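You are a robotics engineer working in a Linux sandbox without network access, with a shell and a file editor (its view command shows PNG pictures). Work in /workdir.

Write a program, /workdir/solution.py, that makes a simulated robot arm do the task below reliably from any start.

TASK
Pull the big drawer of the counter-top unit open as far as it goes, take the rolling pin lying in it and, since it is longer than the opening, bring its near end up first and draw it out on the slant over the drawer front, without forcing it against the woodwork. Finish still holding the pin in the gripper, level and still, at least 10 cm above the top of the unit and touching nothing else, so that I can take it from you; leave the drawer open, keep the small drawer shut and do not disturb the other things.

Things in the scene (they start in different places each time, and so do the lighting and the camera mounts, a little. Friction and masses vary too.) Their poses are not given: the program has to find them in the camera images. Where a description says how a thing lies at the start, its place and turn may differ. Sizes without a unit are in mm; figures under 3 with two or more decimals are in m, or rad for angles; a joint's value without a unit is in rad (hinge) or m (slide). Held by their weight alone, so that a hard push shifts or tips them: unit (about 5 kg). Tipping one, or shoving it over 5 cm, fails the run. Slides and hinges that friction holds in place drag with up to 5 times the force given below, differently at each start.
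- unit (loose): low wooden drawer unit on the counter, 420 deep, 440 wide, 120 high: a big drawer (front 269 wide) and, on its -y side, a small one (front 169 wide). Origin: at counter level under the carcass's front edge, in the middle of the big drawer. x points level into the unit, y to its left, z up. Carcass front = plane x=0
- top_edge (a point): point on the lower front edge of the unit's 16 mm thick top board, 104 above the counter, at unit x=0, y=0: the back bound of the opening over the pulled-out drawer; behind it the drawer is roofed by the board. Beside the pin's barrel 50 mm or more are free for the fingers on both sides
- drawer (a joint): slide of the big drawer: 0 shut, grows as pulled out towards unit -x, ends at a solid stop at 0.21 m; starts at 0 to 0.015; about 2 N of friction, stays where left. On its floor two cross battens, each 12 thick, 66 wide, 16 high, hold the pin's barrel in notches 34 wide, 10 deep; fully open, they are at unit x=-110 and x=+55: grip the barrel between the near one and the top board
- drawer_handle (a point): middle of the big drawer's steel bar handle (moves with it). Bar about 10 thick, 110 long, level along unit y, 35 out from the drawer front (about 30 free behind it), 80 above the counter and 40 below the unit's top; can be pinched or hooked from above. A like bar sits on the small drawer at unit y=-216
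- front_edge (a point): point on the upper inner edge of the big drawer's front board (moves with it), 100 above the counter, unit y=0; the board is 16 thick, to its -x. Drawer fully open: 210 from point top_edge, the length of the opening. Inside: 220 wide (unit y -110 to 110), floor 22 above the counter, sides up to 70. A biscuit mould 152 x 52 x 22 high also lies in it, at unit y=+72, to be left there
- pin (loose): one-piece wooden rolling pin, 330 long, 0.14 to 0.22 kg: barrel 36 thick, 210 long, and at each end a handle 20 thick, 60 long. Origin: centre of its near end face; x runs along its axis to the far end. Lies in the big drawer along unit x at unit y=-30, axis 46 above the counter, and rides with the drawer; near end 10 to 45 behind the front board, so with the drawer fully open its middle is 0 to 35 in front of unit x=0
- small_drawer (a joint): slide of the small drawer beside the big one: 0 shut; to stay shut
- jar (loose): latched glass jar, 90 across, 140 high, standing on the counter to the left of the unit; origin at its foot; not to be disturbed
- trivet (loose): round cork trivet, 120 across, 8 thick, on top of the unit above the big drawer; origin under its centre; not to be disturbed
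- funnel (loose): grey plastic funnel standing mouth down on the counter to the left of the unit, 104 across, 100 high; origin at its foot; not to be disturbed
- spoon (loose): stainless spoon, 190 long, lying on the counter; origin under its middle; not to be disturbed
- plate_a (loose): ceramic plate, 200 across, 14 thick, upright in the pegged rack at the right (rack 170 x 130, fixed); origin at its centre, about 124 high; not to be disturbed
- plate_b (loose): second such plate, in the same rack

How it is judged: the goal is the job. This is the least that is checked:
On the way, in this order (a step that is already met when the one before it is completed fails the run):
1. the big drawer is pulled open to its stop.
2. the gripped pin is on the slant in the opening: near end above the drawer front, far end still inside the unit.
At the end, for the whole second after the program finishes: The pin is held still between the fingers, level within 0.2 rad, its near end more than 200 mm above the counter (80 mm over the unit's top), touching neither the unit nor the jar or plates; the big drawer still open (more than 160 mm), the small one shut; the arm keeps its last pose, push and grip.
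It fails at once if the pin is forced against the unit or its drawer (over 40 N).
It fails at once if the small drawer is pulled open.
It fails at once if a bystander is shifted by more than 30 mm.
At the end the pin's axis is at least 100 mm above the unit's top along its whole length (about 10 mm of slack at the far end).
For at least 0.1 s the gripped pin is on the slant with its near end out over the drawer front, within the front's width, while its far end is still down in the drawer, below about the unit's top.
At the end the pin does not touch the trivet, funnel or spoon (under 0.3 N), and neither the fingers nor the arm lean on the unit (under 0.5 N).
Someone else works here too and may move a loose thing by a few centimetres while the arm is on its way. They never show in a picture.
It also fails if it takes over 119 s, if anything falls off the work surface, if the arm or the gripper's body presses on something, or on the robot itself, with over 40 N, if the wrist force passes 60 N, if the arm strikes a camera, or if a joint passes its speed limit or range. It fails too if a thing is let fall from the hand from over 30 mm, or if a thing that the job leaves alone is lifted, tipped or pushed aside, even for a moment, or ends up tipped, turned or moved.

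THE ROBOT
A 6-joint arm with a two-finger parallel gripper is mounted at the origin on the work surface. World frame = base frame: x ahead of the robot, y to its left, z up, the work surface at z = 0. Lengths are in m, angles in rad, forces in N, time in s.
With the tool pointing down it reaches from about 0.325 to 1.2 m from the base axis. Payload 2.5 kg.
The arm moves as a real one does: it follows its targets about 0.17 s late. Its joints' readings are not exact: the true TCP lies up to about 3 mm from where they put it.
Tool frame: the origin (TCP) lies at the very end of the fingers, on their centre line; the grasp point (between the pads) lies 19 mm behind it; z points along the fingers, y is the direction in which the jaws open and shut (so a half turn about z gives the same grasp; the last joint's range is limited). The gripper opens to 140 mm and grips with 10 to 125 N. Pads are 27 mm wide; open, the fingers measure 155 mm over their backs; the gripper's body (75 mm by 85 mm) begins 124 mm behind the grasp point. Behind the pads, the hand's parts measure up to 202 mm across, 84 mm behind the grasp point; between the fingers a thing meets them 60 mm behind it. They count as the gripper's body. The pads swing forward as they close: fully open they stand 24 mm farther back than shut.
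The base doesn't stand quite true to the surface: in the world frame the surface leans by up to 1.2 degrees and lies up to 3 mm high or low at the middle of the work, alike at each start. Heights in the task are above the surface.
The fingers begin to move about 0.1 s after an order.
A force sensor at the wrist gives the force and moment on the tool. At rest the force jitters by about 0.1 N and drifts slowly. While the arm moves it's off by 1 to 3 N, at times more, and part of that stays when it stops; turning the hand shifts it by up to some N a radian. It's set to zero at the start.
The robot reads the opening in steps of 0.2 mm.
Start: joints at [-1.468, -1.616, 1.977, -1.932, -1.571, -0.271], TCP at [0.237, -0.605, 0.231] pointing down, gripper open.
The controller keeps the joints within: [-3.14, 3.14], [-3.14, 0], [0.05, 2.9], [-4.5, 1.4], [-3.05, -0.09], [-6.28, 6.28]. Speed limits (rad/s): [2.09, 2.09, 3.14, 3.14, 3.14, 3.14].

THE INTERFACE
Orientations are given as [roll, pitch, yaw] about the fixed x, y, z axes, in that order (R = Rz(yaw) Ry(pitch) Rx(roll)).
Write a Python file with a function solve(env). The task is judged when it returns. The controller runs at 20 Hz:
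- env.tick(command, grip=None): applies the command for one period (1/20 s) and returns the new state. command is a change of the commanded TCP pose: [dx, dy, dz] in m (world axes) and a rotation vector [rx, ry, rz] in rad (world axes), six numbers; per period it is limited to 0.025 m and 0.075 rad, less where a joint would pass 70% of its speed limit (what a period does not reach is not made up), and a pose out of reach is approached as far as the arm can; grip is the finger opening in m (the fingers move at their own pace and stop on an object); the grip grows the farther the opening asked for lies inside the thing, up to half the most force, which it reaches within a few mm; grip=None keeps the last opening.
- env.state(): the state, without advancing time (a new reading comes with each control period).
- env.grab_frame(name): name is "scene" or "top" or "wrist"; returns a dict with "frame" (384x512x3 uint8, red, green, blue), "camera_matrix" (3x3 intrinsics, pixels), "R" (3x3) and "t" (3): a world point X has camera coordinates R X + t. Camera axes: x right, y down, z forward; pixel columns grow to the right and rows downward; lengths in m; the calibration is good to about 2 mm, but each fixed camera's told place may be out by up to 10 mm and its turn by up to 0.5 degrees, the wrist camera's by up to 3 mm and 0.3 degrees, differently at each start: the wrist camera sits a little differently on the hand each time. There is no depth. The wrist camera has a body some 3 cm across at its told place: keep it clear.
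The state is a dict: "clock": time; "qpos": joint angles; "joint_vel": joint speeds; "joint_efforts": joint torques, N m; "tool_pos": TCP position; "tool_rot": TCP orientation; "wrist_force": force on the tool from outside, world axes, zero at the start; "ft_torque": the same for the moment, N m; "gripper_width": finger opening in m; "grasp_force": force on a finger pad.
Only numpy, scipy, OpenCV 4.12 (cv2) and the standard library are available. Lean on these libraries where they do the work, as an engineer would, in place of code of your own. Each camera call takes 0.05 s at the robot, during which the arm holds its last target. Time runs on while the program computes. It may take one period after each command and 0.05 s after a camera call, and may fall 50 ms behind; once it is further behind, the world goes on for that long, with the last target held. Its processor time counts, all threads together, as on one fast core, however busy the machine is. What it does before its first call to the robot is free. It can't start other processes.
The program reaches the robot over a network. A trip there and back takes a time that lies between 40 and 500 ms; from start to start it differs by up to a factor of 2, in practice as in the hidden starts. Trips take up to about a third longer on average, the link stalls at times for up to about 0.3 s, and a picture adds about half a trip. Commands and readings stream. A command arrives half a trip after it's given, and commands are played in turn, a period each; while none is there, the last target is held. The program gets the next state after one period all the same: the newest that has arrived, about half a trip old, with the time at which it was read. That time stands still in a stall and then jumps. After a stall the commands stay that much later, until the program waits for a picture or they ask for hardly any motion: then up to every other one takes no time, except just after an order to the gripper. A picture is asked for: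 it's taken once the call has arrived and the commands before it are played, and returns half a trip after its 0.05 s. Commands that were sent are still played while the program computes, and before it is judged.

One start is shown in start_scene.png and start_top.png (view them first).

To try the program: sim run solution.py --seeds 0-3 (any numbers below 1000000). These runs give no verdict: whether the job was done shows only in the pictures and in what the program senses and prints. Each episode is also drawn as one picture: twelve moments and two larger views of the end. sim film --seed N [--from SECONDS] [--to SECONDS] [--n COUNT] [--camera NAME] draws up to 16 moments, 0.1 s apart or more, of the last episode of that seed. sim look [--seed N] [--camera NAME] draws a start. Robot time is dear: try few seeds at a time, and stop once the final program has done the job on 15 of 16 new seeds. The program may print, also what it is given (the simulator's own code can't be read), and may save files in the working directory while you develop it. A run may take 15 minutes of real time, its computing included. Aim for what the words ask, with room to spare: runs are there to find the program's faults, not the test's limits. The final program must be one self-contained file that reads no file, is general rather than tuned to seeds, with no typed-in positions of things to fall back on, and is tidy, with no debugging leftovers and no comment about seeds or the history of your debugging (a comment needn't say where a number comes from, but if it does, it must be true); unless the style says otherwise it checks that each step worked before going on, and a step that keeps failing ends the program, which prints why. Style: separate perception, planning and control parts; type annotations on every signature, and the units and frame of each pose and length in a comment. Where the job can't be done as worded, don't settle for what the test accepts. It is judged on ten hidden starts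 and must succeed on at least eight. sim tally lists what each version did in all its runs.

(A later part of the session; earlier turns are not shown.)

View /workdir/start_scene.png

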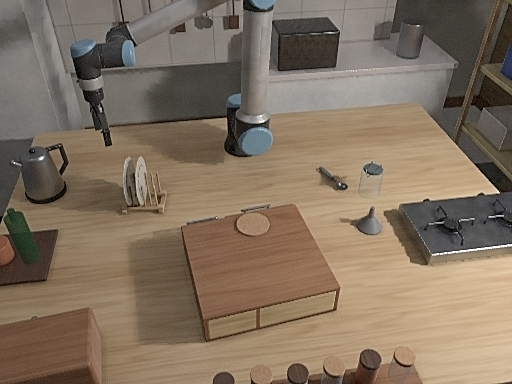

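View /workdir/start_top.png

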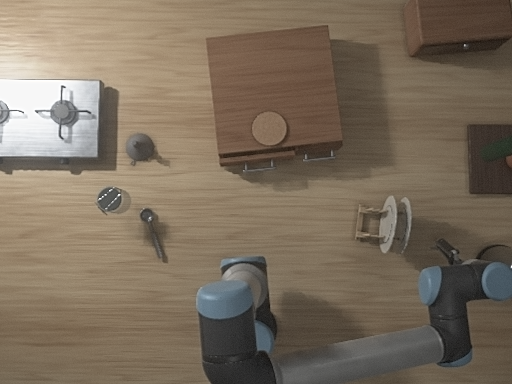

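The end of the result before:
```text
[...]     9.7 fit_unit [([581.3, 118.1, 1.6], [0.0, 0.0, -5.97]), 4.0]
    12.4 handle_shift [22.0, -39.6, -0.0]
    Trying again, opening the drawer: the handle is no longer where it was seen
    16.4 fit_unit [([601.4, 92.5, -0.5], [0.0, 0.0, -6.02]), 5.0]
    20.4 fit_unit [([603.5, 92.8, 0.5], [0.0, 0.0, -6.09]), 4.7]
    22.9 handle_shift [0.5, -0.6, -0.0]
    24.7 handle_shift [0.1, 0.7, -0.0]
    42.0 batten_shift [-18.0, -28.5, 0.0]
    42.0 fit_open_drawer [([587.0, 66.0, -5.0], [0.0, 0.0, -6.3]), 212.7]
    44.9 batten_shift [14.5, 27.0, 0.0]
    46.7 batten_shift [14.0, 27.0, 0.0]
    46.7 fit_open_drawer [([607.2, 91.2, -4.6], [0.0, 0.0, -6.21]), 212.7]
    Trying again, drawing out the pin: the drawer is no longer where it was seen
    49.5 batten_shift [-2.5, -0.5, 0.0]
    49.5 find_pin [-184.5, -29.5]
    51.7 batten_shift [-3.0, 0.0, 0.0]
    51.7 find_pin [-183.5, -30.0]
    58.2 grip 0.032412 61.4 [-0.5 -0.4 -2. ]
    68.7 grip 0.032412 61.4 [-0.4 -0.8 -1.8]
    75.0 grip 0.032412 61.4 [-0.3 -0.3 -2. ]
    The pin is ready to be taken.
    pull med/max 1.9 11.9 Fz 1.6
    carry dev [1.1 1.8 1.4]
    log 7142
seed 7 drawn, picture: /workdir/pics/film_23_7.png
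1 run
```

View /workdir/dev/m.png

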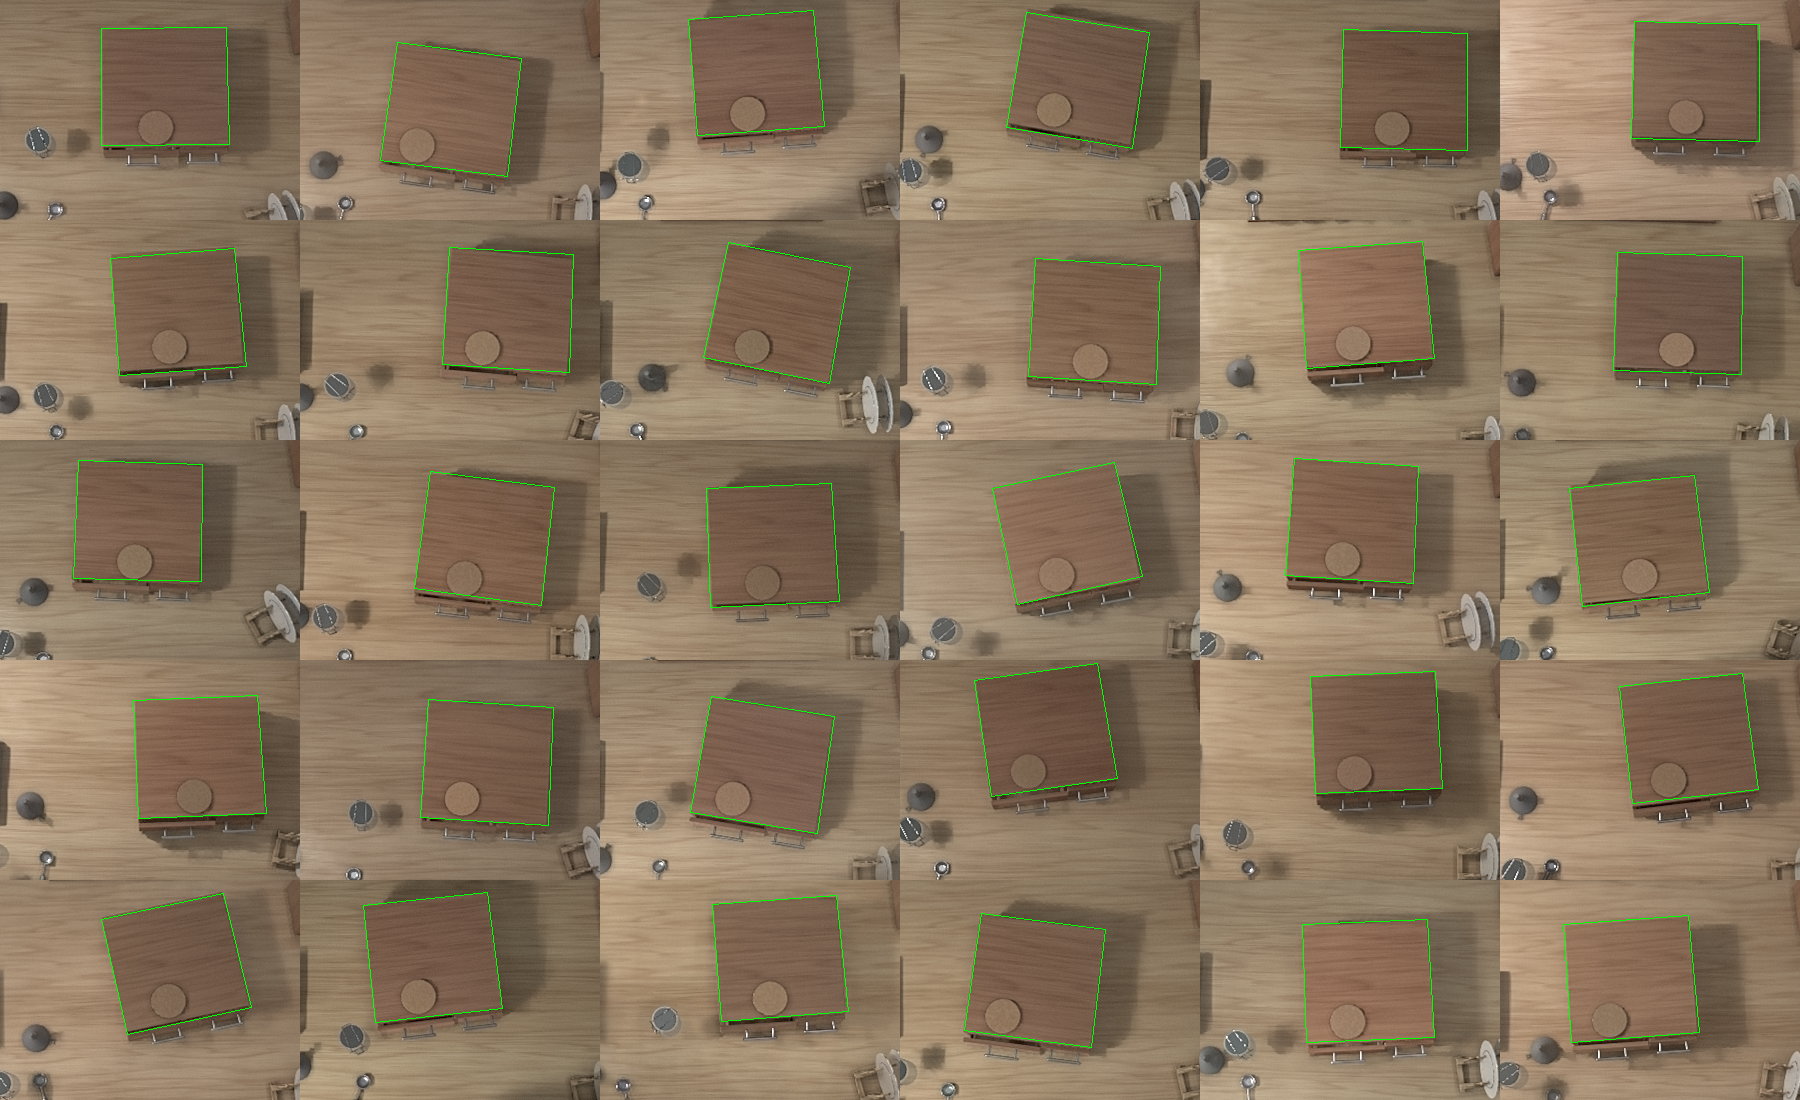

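```bash
cd /workdir; sim run solution.py --seeds 100-105
```

```text
seed 100: ran (59.37 s, 0.2 s of it while the program computed)
  peaks (forces smoothed over 0.04 s; joint_speed as a share of its limit): {'wrist_N': 12.71, 'joint_speed': 0.38}
  printed:
    The pin is ready to be taken.
seed 101: ran (59.31 s, 0.2 s of it while the program computed)
  peaks (forces smoothed over 0.04 s; joint_speed as a share of its limit): {'wrist_N': 11.36, 'joint_speed': 0.42}
  printed:
    The pin is ready to be taken.
seed 102: ran (65.82 s, 0.21 s of it while the program computed)
  peaks (forces smoothed over 0.04 s; joint_speed as a share of its limit): {'wrist_N': 11.56, 'joint_speed': 0.4}
  printed:
    The pin is ready to be taken.
seed 103: ran (60.21 s, 0.23 s of it while the program computed)
  peaks (forces smoothed over 0.04 s; joint_speed as a share of its limit): {'wrist_N': 12.24, 'joint_speed': 0.48}
  printed:
    The pin is ready to be taken.
seed 104: ran (63.83 s, 0.17 s of it while the program computed)
  peaks (forces smoothed over 0.04 s; joint_speed as a share of its limit): {'wrist_N': 13.41, 'joint_speed': 0.39}
  printed:
    The pin is ready to be taken.
seed 105: ran (63.75 s, 0.17 s of it while the program computed)
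  peaks (forces smoothed over 0.04 s; joint_speed as a share of its limit): {'wrist_N': 14.12, 'joint_speed': 0.42}
  printed:
    The pin is ready to be taken.
seed 100 drawn, picture: /workdir/pics/film_29_100.png
seed 101 drawn, picture: /workdir/pics/film_29_101.png
seed 102 drawn, picture: /workdir/pics/film_29_102.png
seed 103 drawn, picture: /workdir/pics/film_29_103.png
seed 104 drawn, picture: /workdir/pics/film_29_104.png
seed 105 drawn, picture: /workdir/pics/film_29_105.png
6 run
```

```bash
cd /workdir; cat > dev/ends.py <<'E'
import cv2,glob,sys,numpy as np
I=[cv2.resize(cv2.imread(sorted(glob.glob('pics/film_*_%d.png'%s))[-1])[675:],(1000,375),interpolation=cv2.INTER_AREA) for s in range(int(sys.argv[1]),int(sys.argv[2])+1)]
cv2.imwrite('dev/m.png',np.vstack([np.hstack(I[i:i+2]) for i in range(0,len(I),2)]))
E
python3 dev/ends.py 100 105
```

View /workdir/dev/m.png

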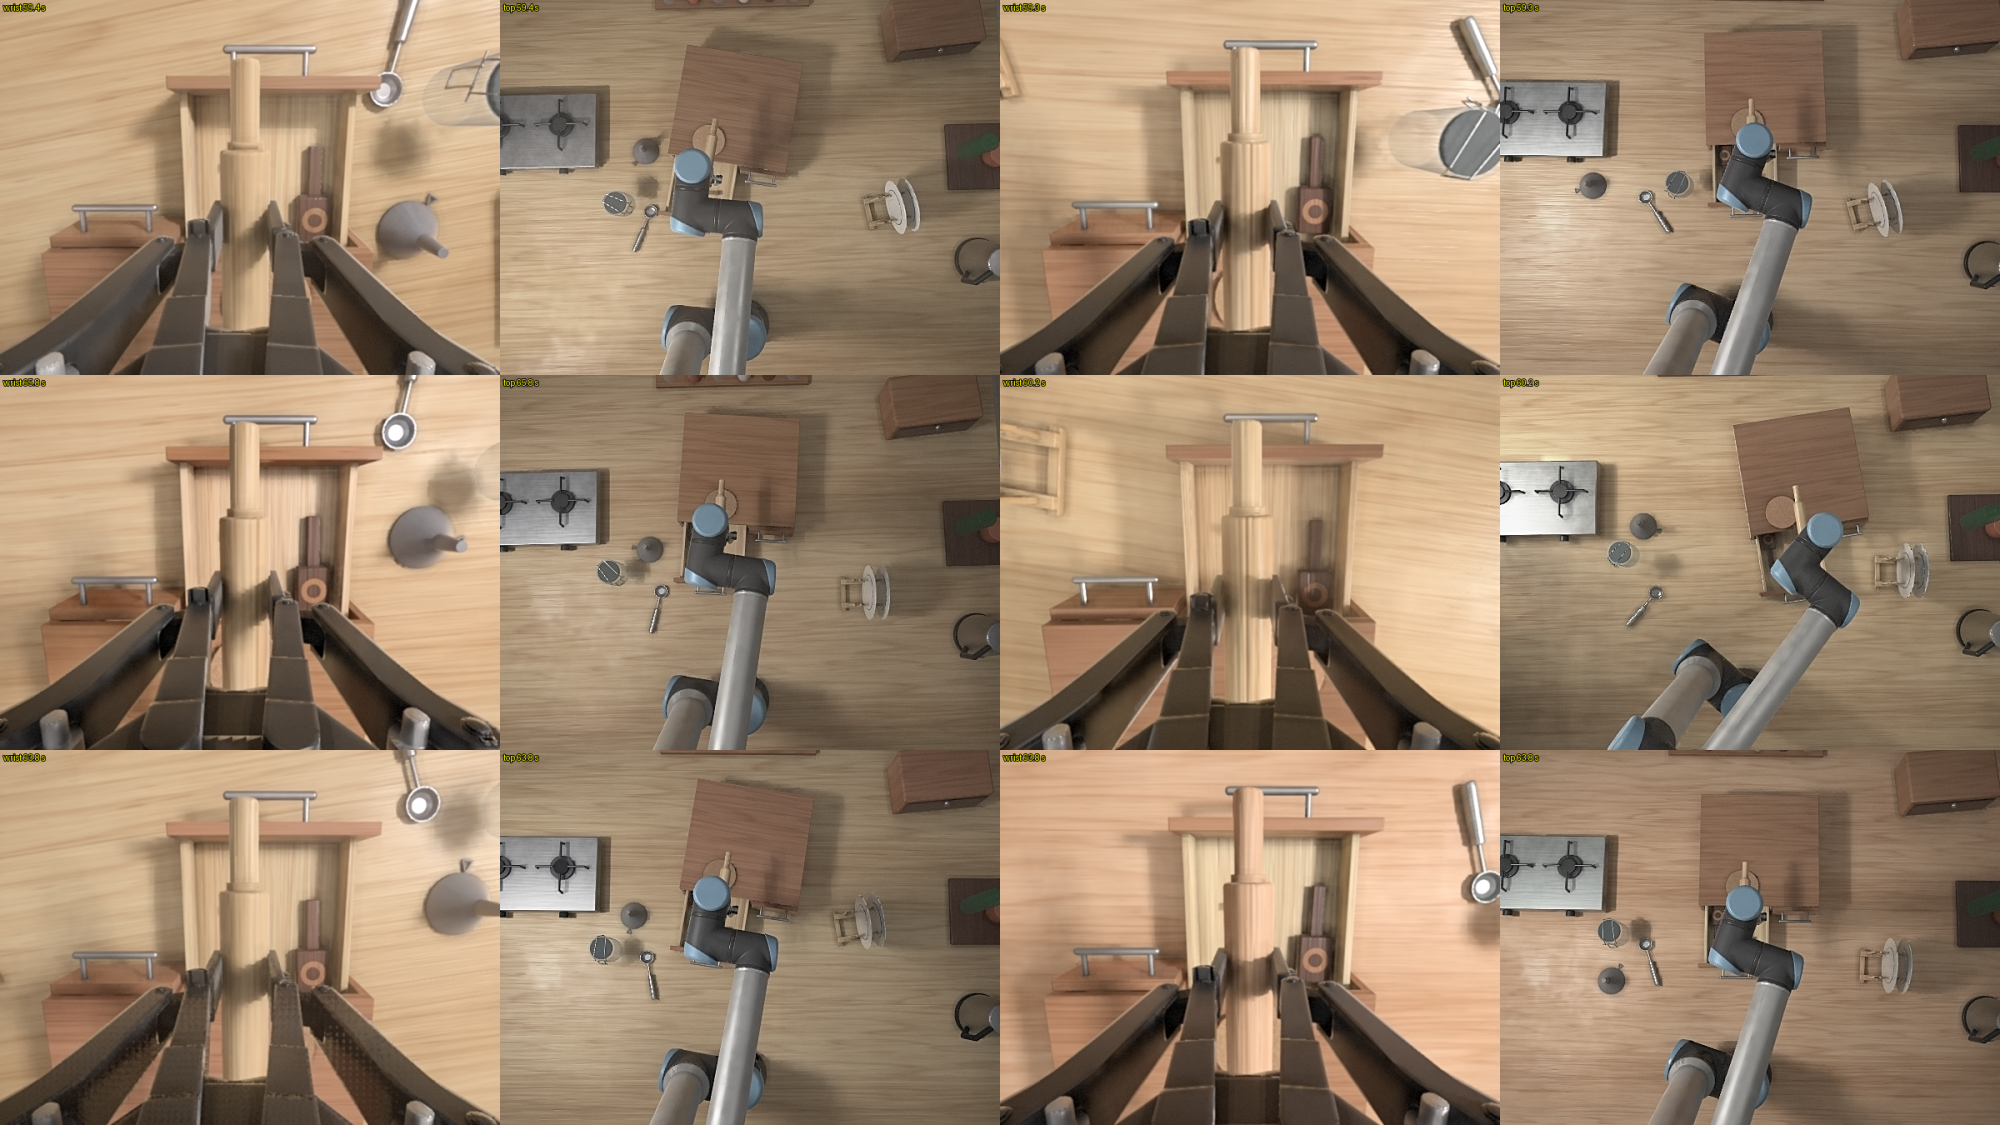

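```bash
cd /workdir; f=$(sim look --seed 100 --camera top | cut -d' ' -f2); python3 -c "
import cv2,numpy as np
a=cv2.resize(cv2.imread('$f'),(600,450)); b=cv2.imread('pics/film_29_100.png')[675:,600:]
c=np.hstack([x[40:320,100:380] for x in (a,b,cv2.addWeighted(a,.5,b,.5,0))]); cv2.imwrite('dev/c.png',cv2.resize(c,None,fx=2.2,fy=2.2))"
sim run solution.py --seeds 106-110 | grep -v drawn; sim run solution.py --seeds 111-115 | grep -v drawn; python3 dev/ends.py 106 115; sim tally
```

View /workdir/dev/c.png

View /workdir/dev/m.png

```text
seed 106: ran (64.03 s, 0.2 s of it while the program computed)
  peaks (forces smoothed over 0.04 s; joint_speed as a share of its limit): {'wrist_N': 12.21, 'joint_speed': 0.44}
  printed:
    The pin is ready to be taken.
seed 107: ran (63.78 s, 0.2 s of it while the program computed)
  peaks (forces smoothed over 0.04 s; joint_speed as a share of its limit): {'wrist_N': 12.77, 'joint_speed': 0.44}
  printed:
    The pin is ready to be taken.
seed 108: ran (66.08 s, 0.2 s of it while the program computed)
  peaks (forces smoothed over 0.04 s; joint_speed as a share of its limit): {'wrist_N': 13.09, 'joint_speed': 0.39}
  printed:
    The pin is ready to be taken.
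seed 109: ran (65.63 s, 0.2 s of it while the program computed)
  peaks (forces smoothed over 0.04 s; joint_speed as a share of its limit): {'wrist_N': 13.91, 'joint_speed': 0.42}
  printed:
    The pin is ready to be taken.
seed 110: ran (61.9 s, 0.13 s of it while the program computed)
  peaks (forces smoothed over 0.04 s; joint_speed as a share of its limit): {'wrist_N': 11.8, 'joint_speed': 0.42}
  printed:
    The pin is ready to be taken.
5 run
seed 111: ran (64.48 s, 0.17 s of it while the program computed)
  peaks (forces smoothed over 0.04 s; joint_speed as a share of its limit): {'wrist_N': 14.41, 'joint_speed': 0.45}
  printed:
    The pin is ready to be taken.
seed 112: ran (60.58 s, 0.2 s of it while the program computed)
  peaks (forces smoothed over 0.04 s; joint_speed as a share of its limit): {'wrist_N': 15.38, 'joint_speed': 0.38}
  printed:
    The pin is ready to be taken.
seed 113: ran (64.82 s, 0.17 s of it while the program computed)
  peaks (forces smoothed over 0.04 s; joint_speed as a share of its limit): {'wrist_N': 13.2, 'joint_speed': 0.47}
  printed:
    The pin is ready to be taken.
seed 114: ran (62.03 s, 0.17 s of it while the program computed)
  peaks (forces smoothed over 0.04 s; joint_speed as a share of its limit): {'wrist_N': 14.42, 'joint_speed': 0.46}
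  printed:
    The pin is ready to be taken.
seed 115: ran (63.22 s, 0.16 s of it while the program computed)
  peaks (forces smoothed over 0.04 s; joint_speed as a share of its limit): {'wrist_N': 13.53, 'joint_speed': 0.43}
  printed:
    The pin is ready to be taken.
5 run
version 1, dev/p0.py: 2 runs, on seeds 0-1; peak wrist force 0 N, highest fall 0 mm, largest shift of a thing to be left alone 0 mm
version 2, dev/p1.py: 4 runs, on seeds 0-1,6,11; peak wrist force 2 N, highest fall 0 mm, largest shift of a thing to be left alone 0 mm
version 3, dev/run.py: 2 runs, on seeds 0-1; peak wrist force 14 N, highest fall 0 mm, largest shift of a thing to be left alone 206 mm
version 4, dev/run.py: 2 runs, on seeds 0,11; peak wrist force 13 N, highest fall 0 mm, largest shift of a thing to be left alone 208 mm
version 5, dev/run.py: 2 runs, on seeds 0,11; peak wrist force 13 N, highest fall 0 mm, largest shift of a thing to be left alone 208 mm
version 6, dev/run.py: 6 runs, on seeds 2-7; peak wrist force 15 N, highest fall 0 mm, largest shift of a thing to be left alone 211 mm
version 7, dev/run.py: 4 runs, on seeds 2-3,5-6; peak wrist force 16 N, highest fall 0 mm, largest shift of a thing to be left alone 210 mm
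version 8, dev/spoof.py: 1 runs, on seeds 7; peak wrist force 14 N, highest fall 0 mm, largest shift of a thing to be left alone 206 mm
version 9, solution.py as it stands: 16 runs, on seeds 100-115; peak wrist force 15 N, highest fall 0 mm, largest shift of a thing to be left alone 210 mm
```

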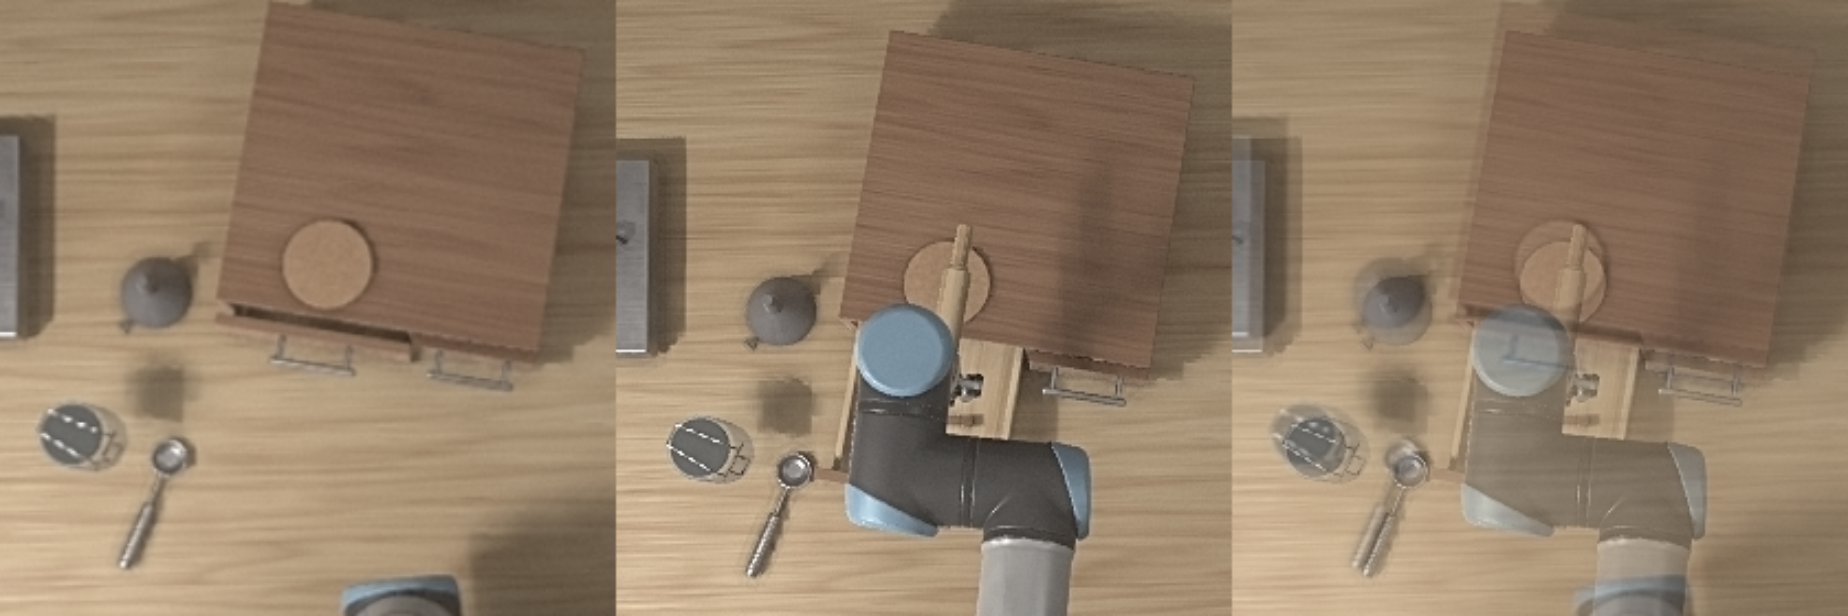

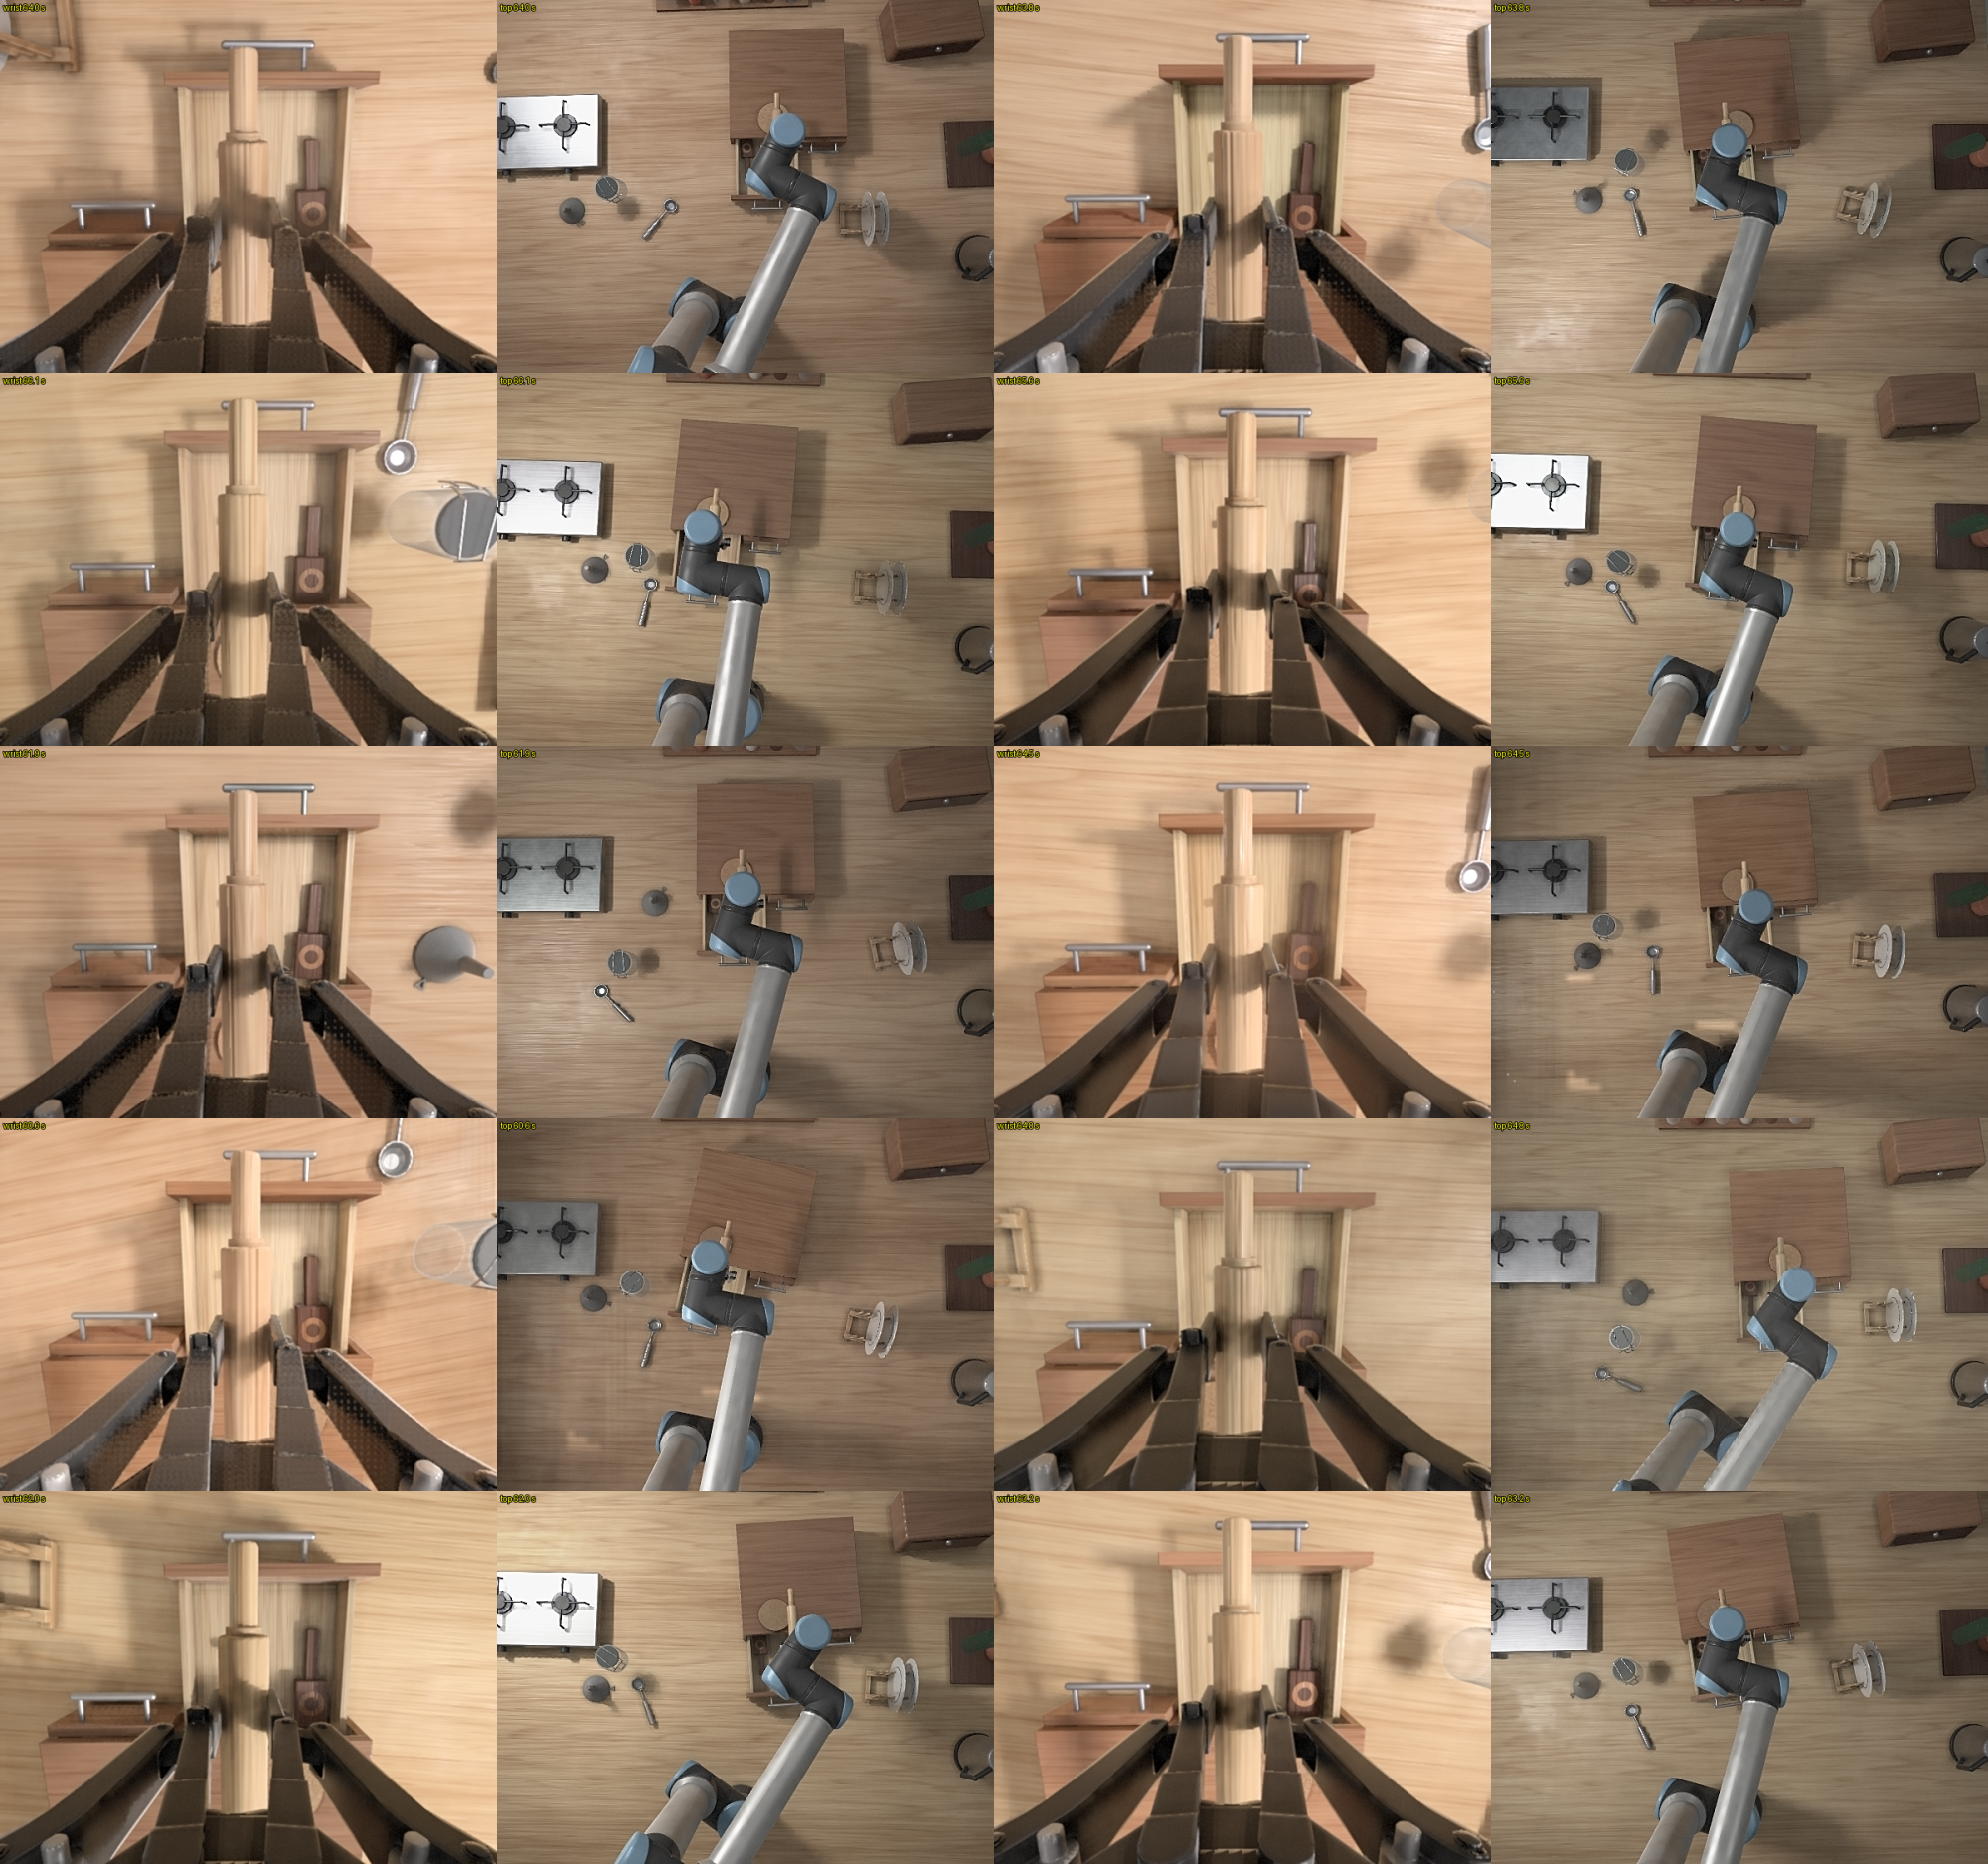

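```bash
cd /workdir; for s in $(seq 100 115); do sim look --seed $s --camera top; done | cut -d' ' -f2 > dev/looks2.txt; python3 - <<'E'
import cv2,glob,numpy as np
sift=cv2.SIFT_create(contrastThreshold=0.01); out=[]
for s,f in zip(range(100,116),open('dev/looks2.txt').read().split()):
    a=cv2.resize(cv2.imread(f,0),(600,450)); b=cv2.imread(sorted(glob.glob('pics/film_*_%d.png'%s))[-1],0)[675:,600:]
    (ka,da),(kb,db)=sift.detectAndCompute(a,None),sift.detectAndCompute(b,None)
    m=[x for x,y in cv2.BFMatcher().knnMatch(da,db,k=2) if x.distance<.75*y.distance]
    H,_=cv2.findHomography(np.float32([ka[x.queryIdx].pt for x in m]),np.float32([kb[x.trainIdx].pt for x in m]),cv2.RANSAC,1.5)
    a=cv2.warpPerspective(a,H,(600,450)); out.append(np.dstack([a,a,b])[30:330,50:550])
cv2.imwrite('dev/m.png',np.vstack([np.hstack(out[i:i+4]) for i in range(0,16,4)]))
E
grep -nE "seed|pickle|open\(|#PIN|#PLAN|#JOB" solution.py; rm -rf __pycache__
```

View /workdir/dev/m.png

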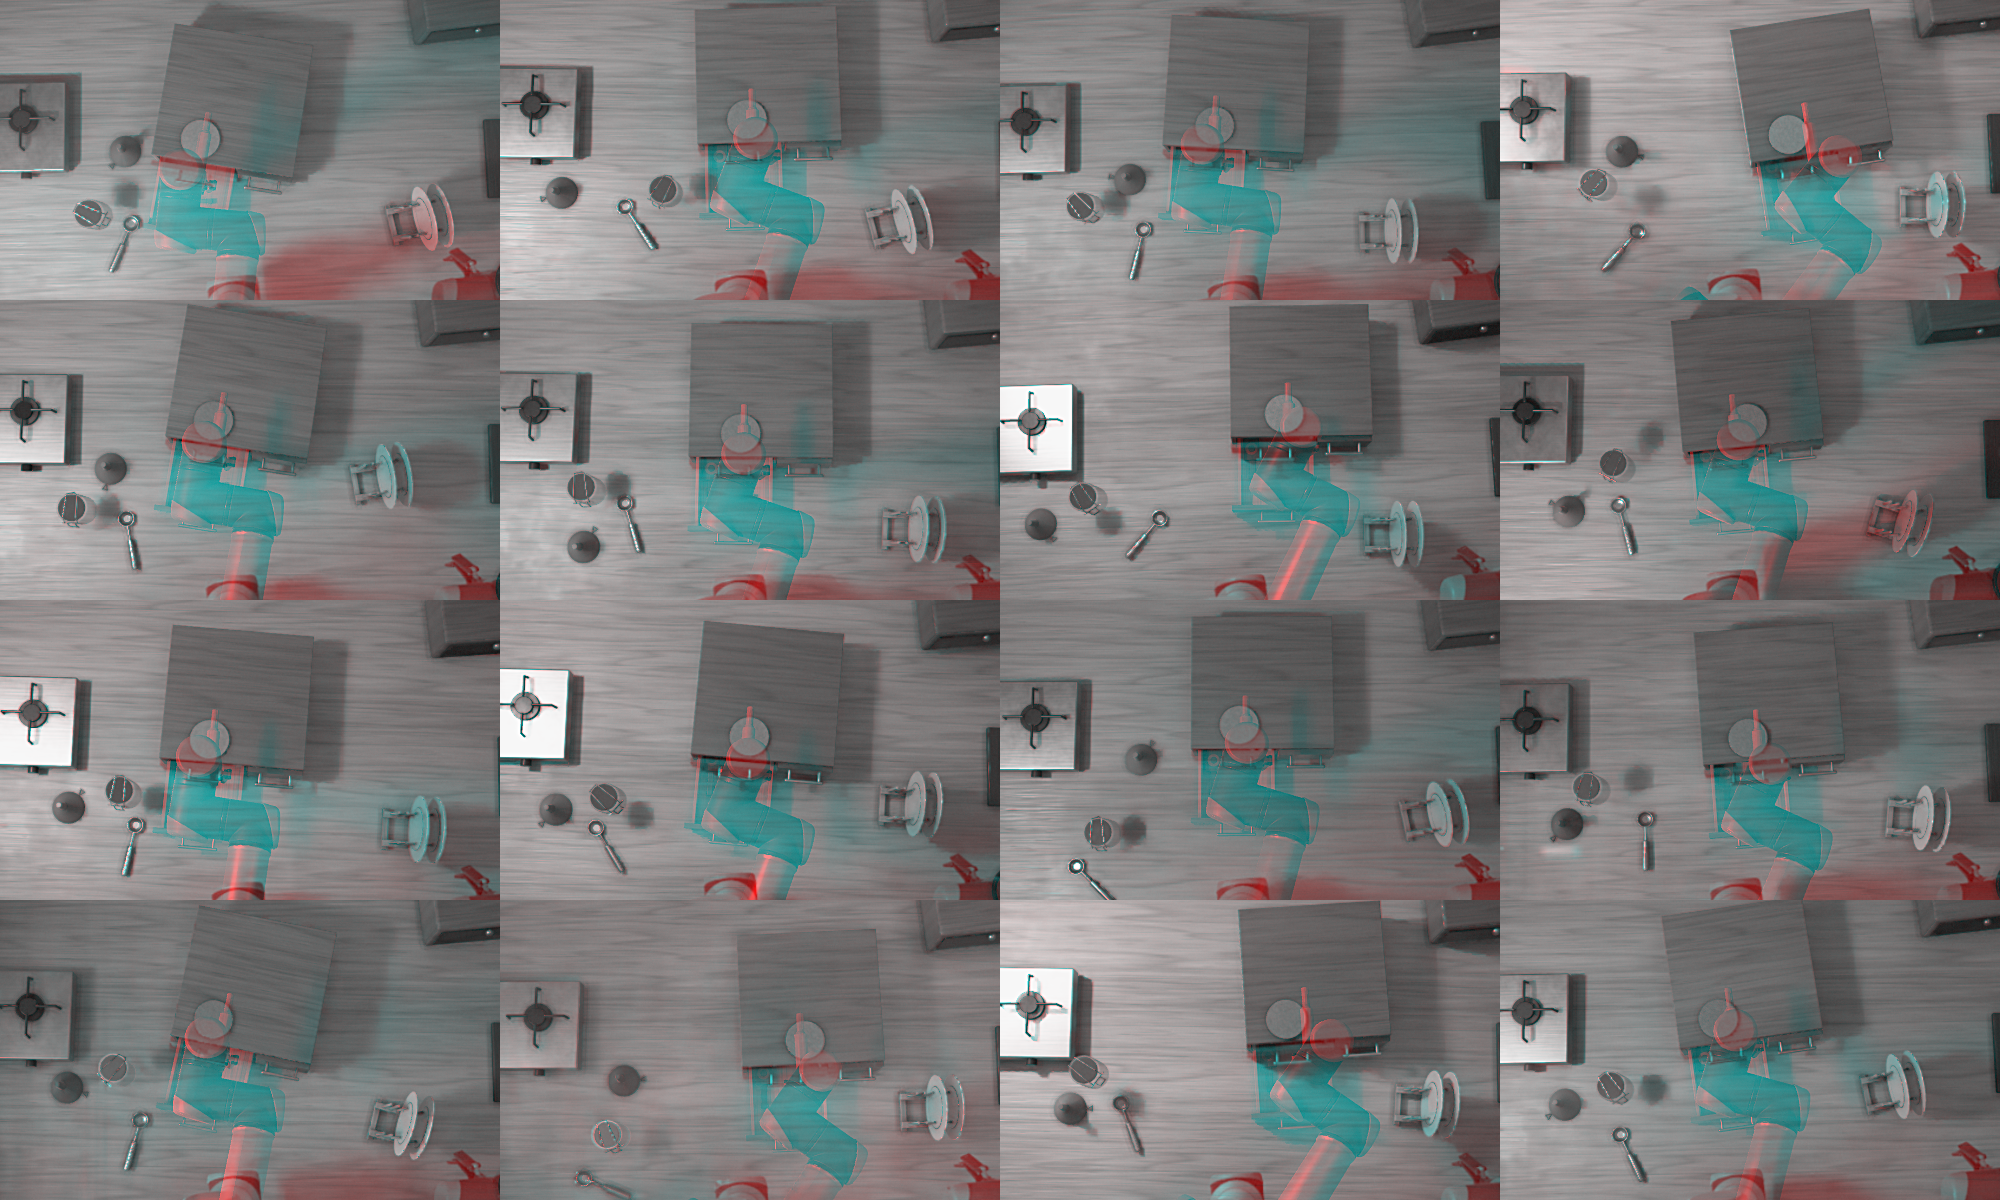

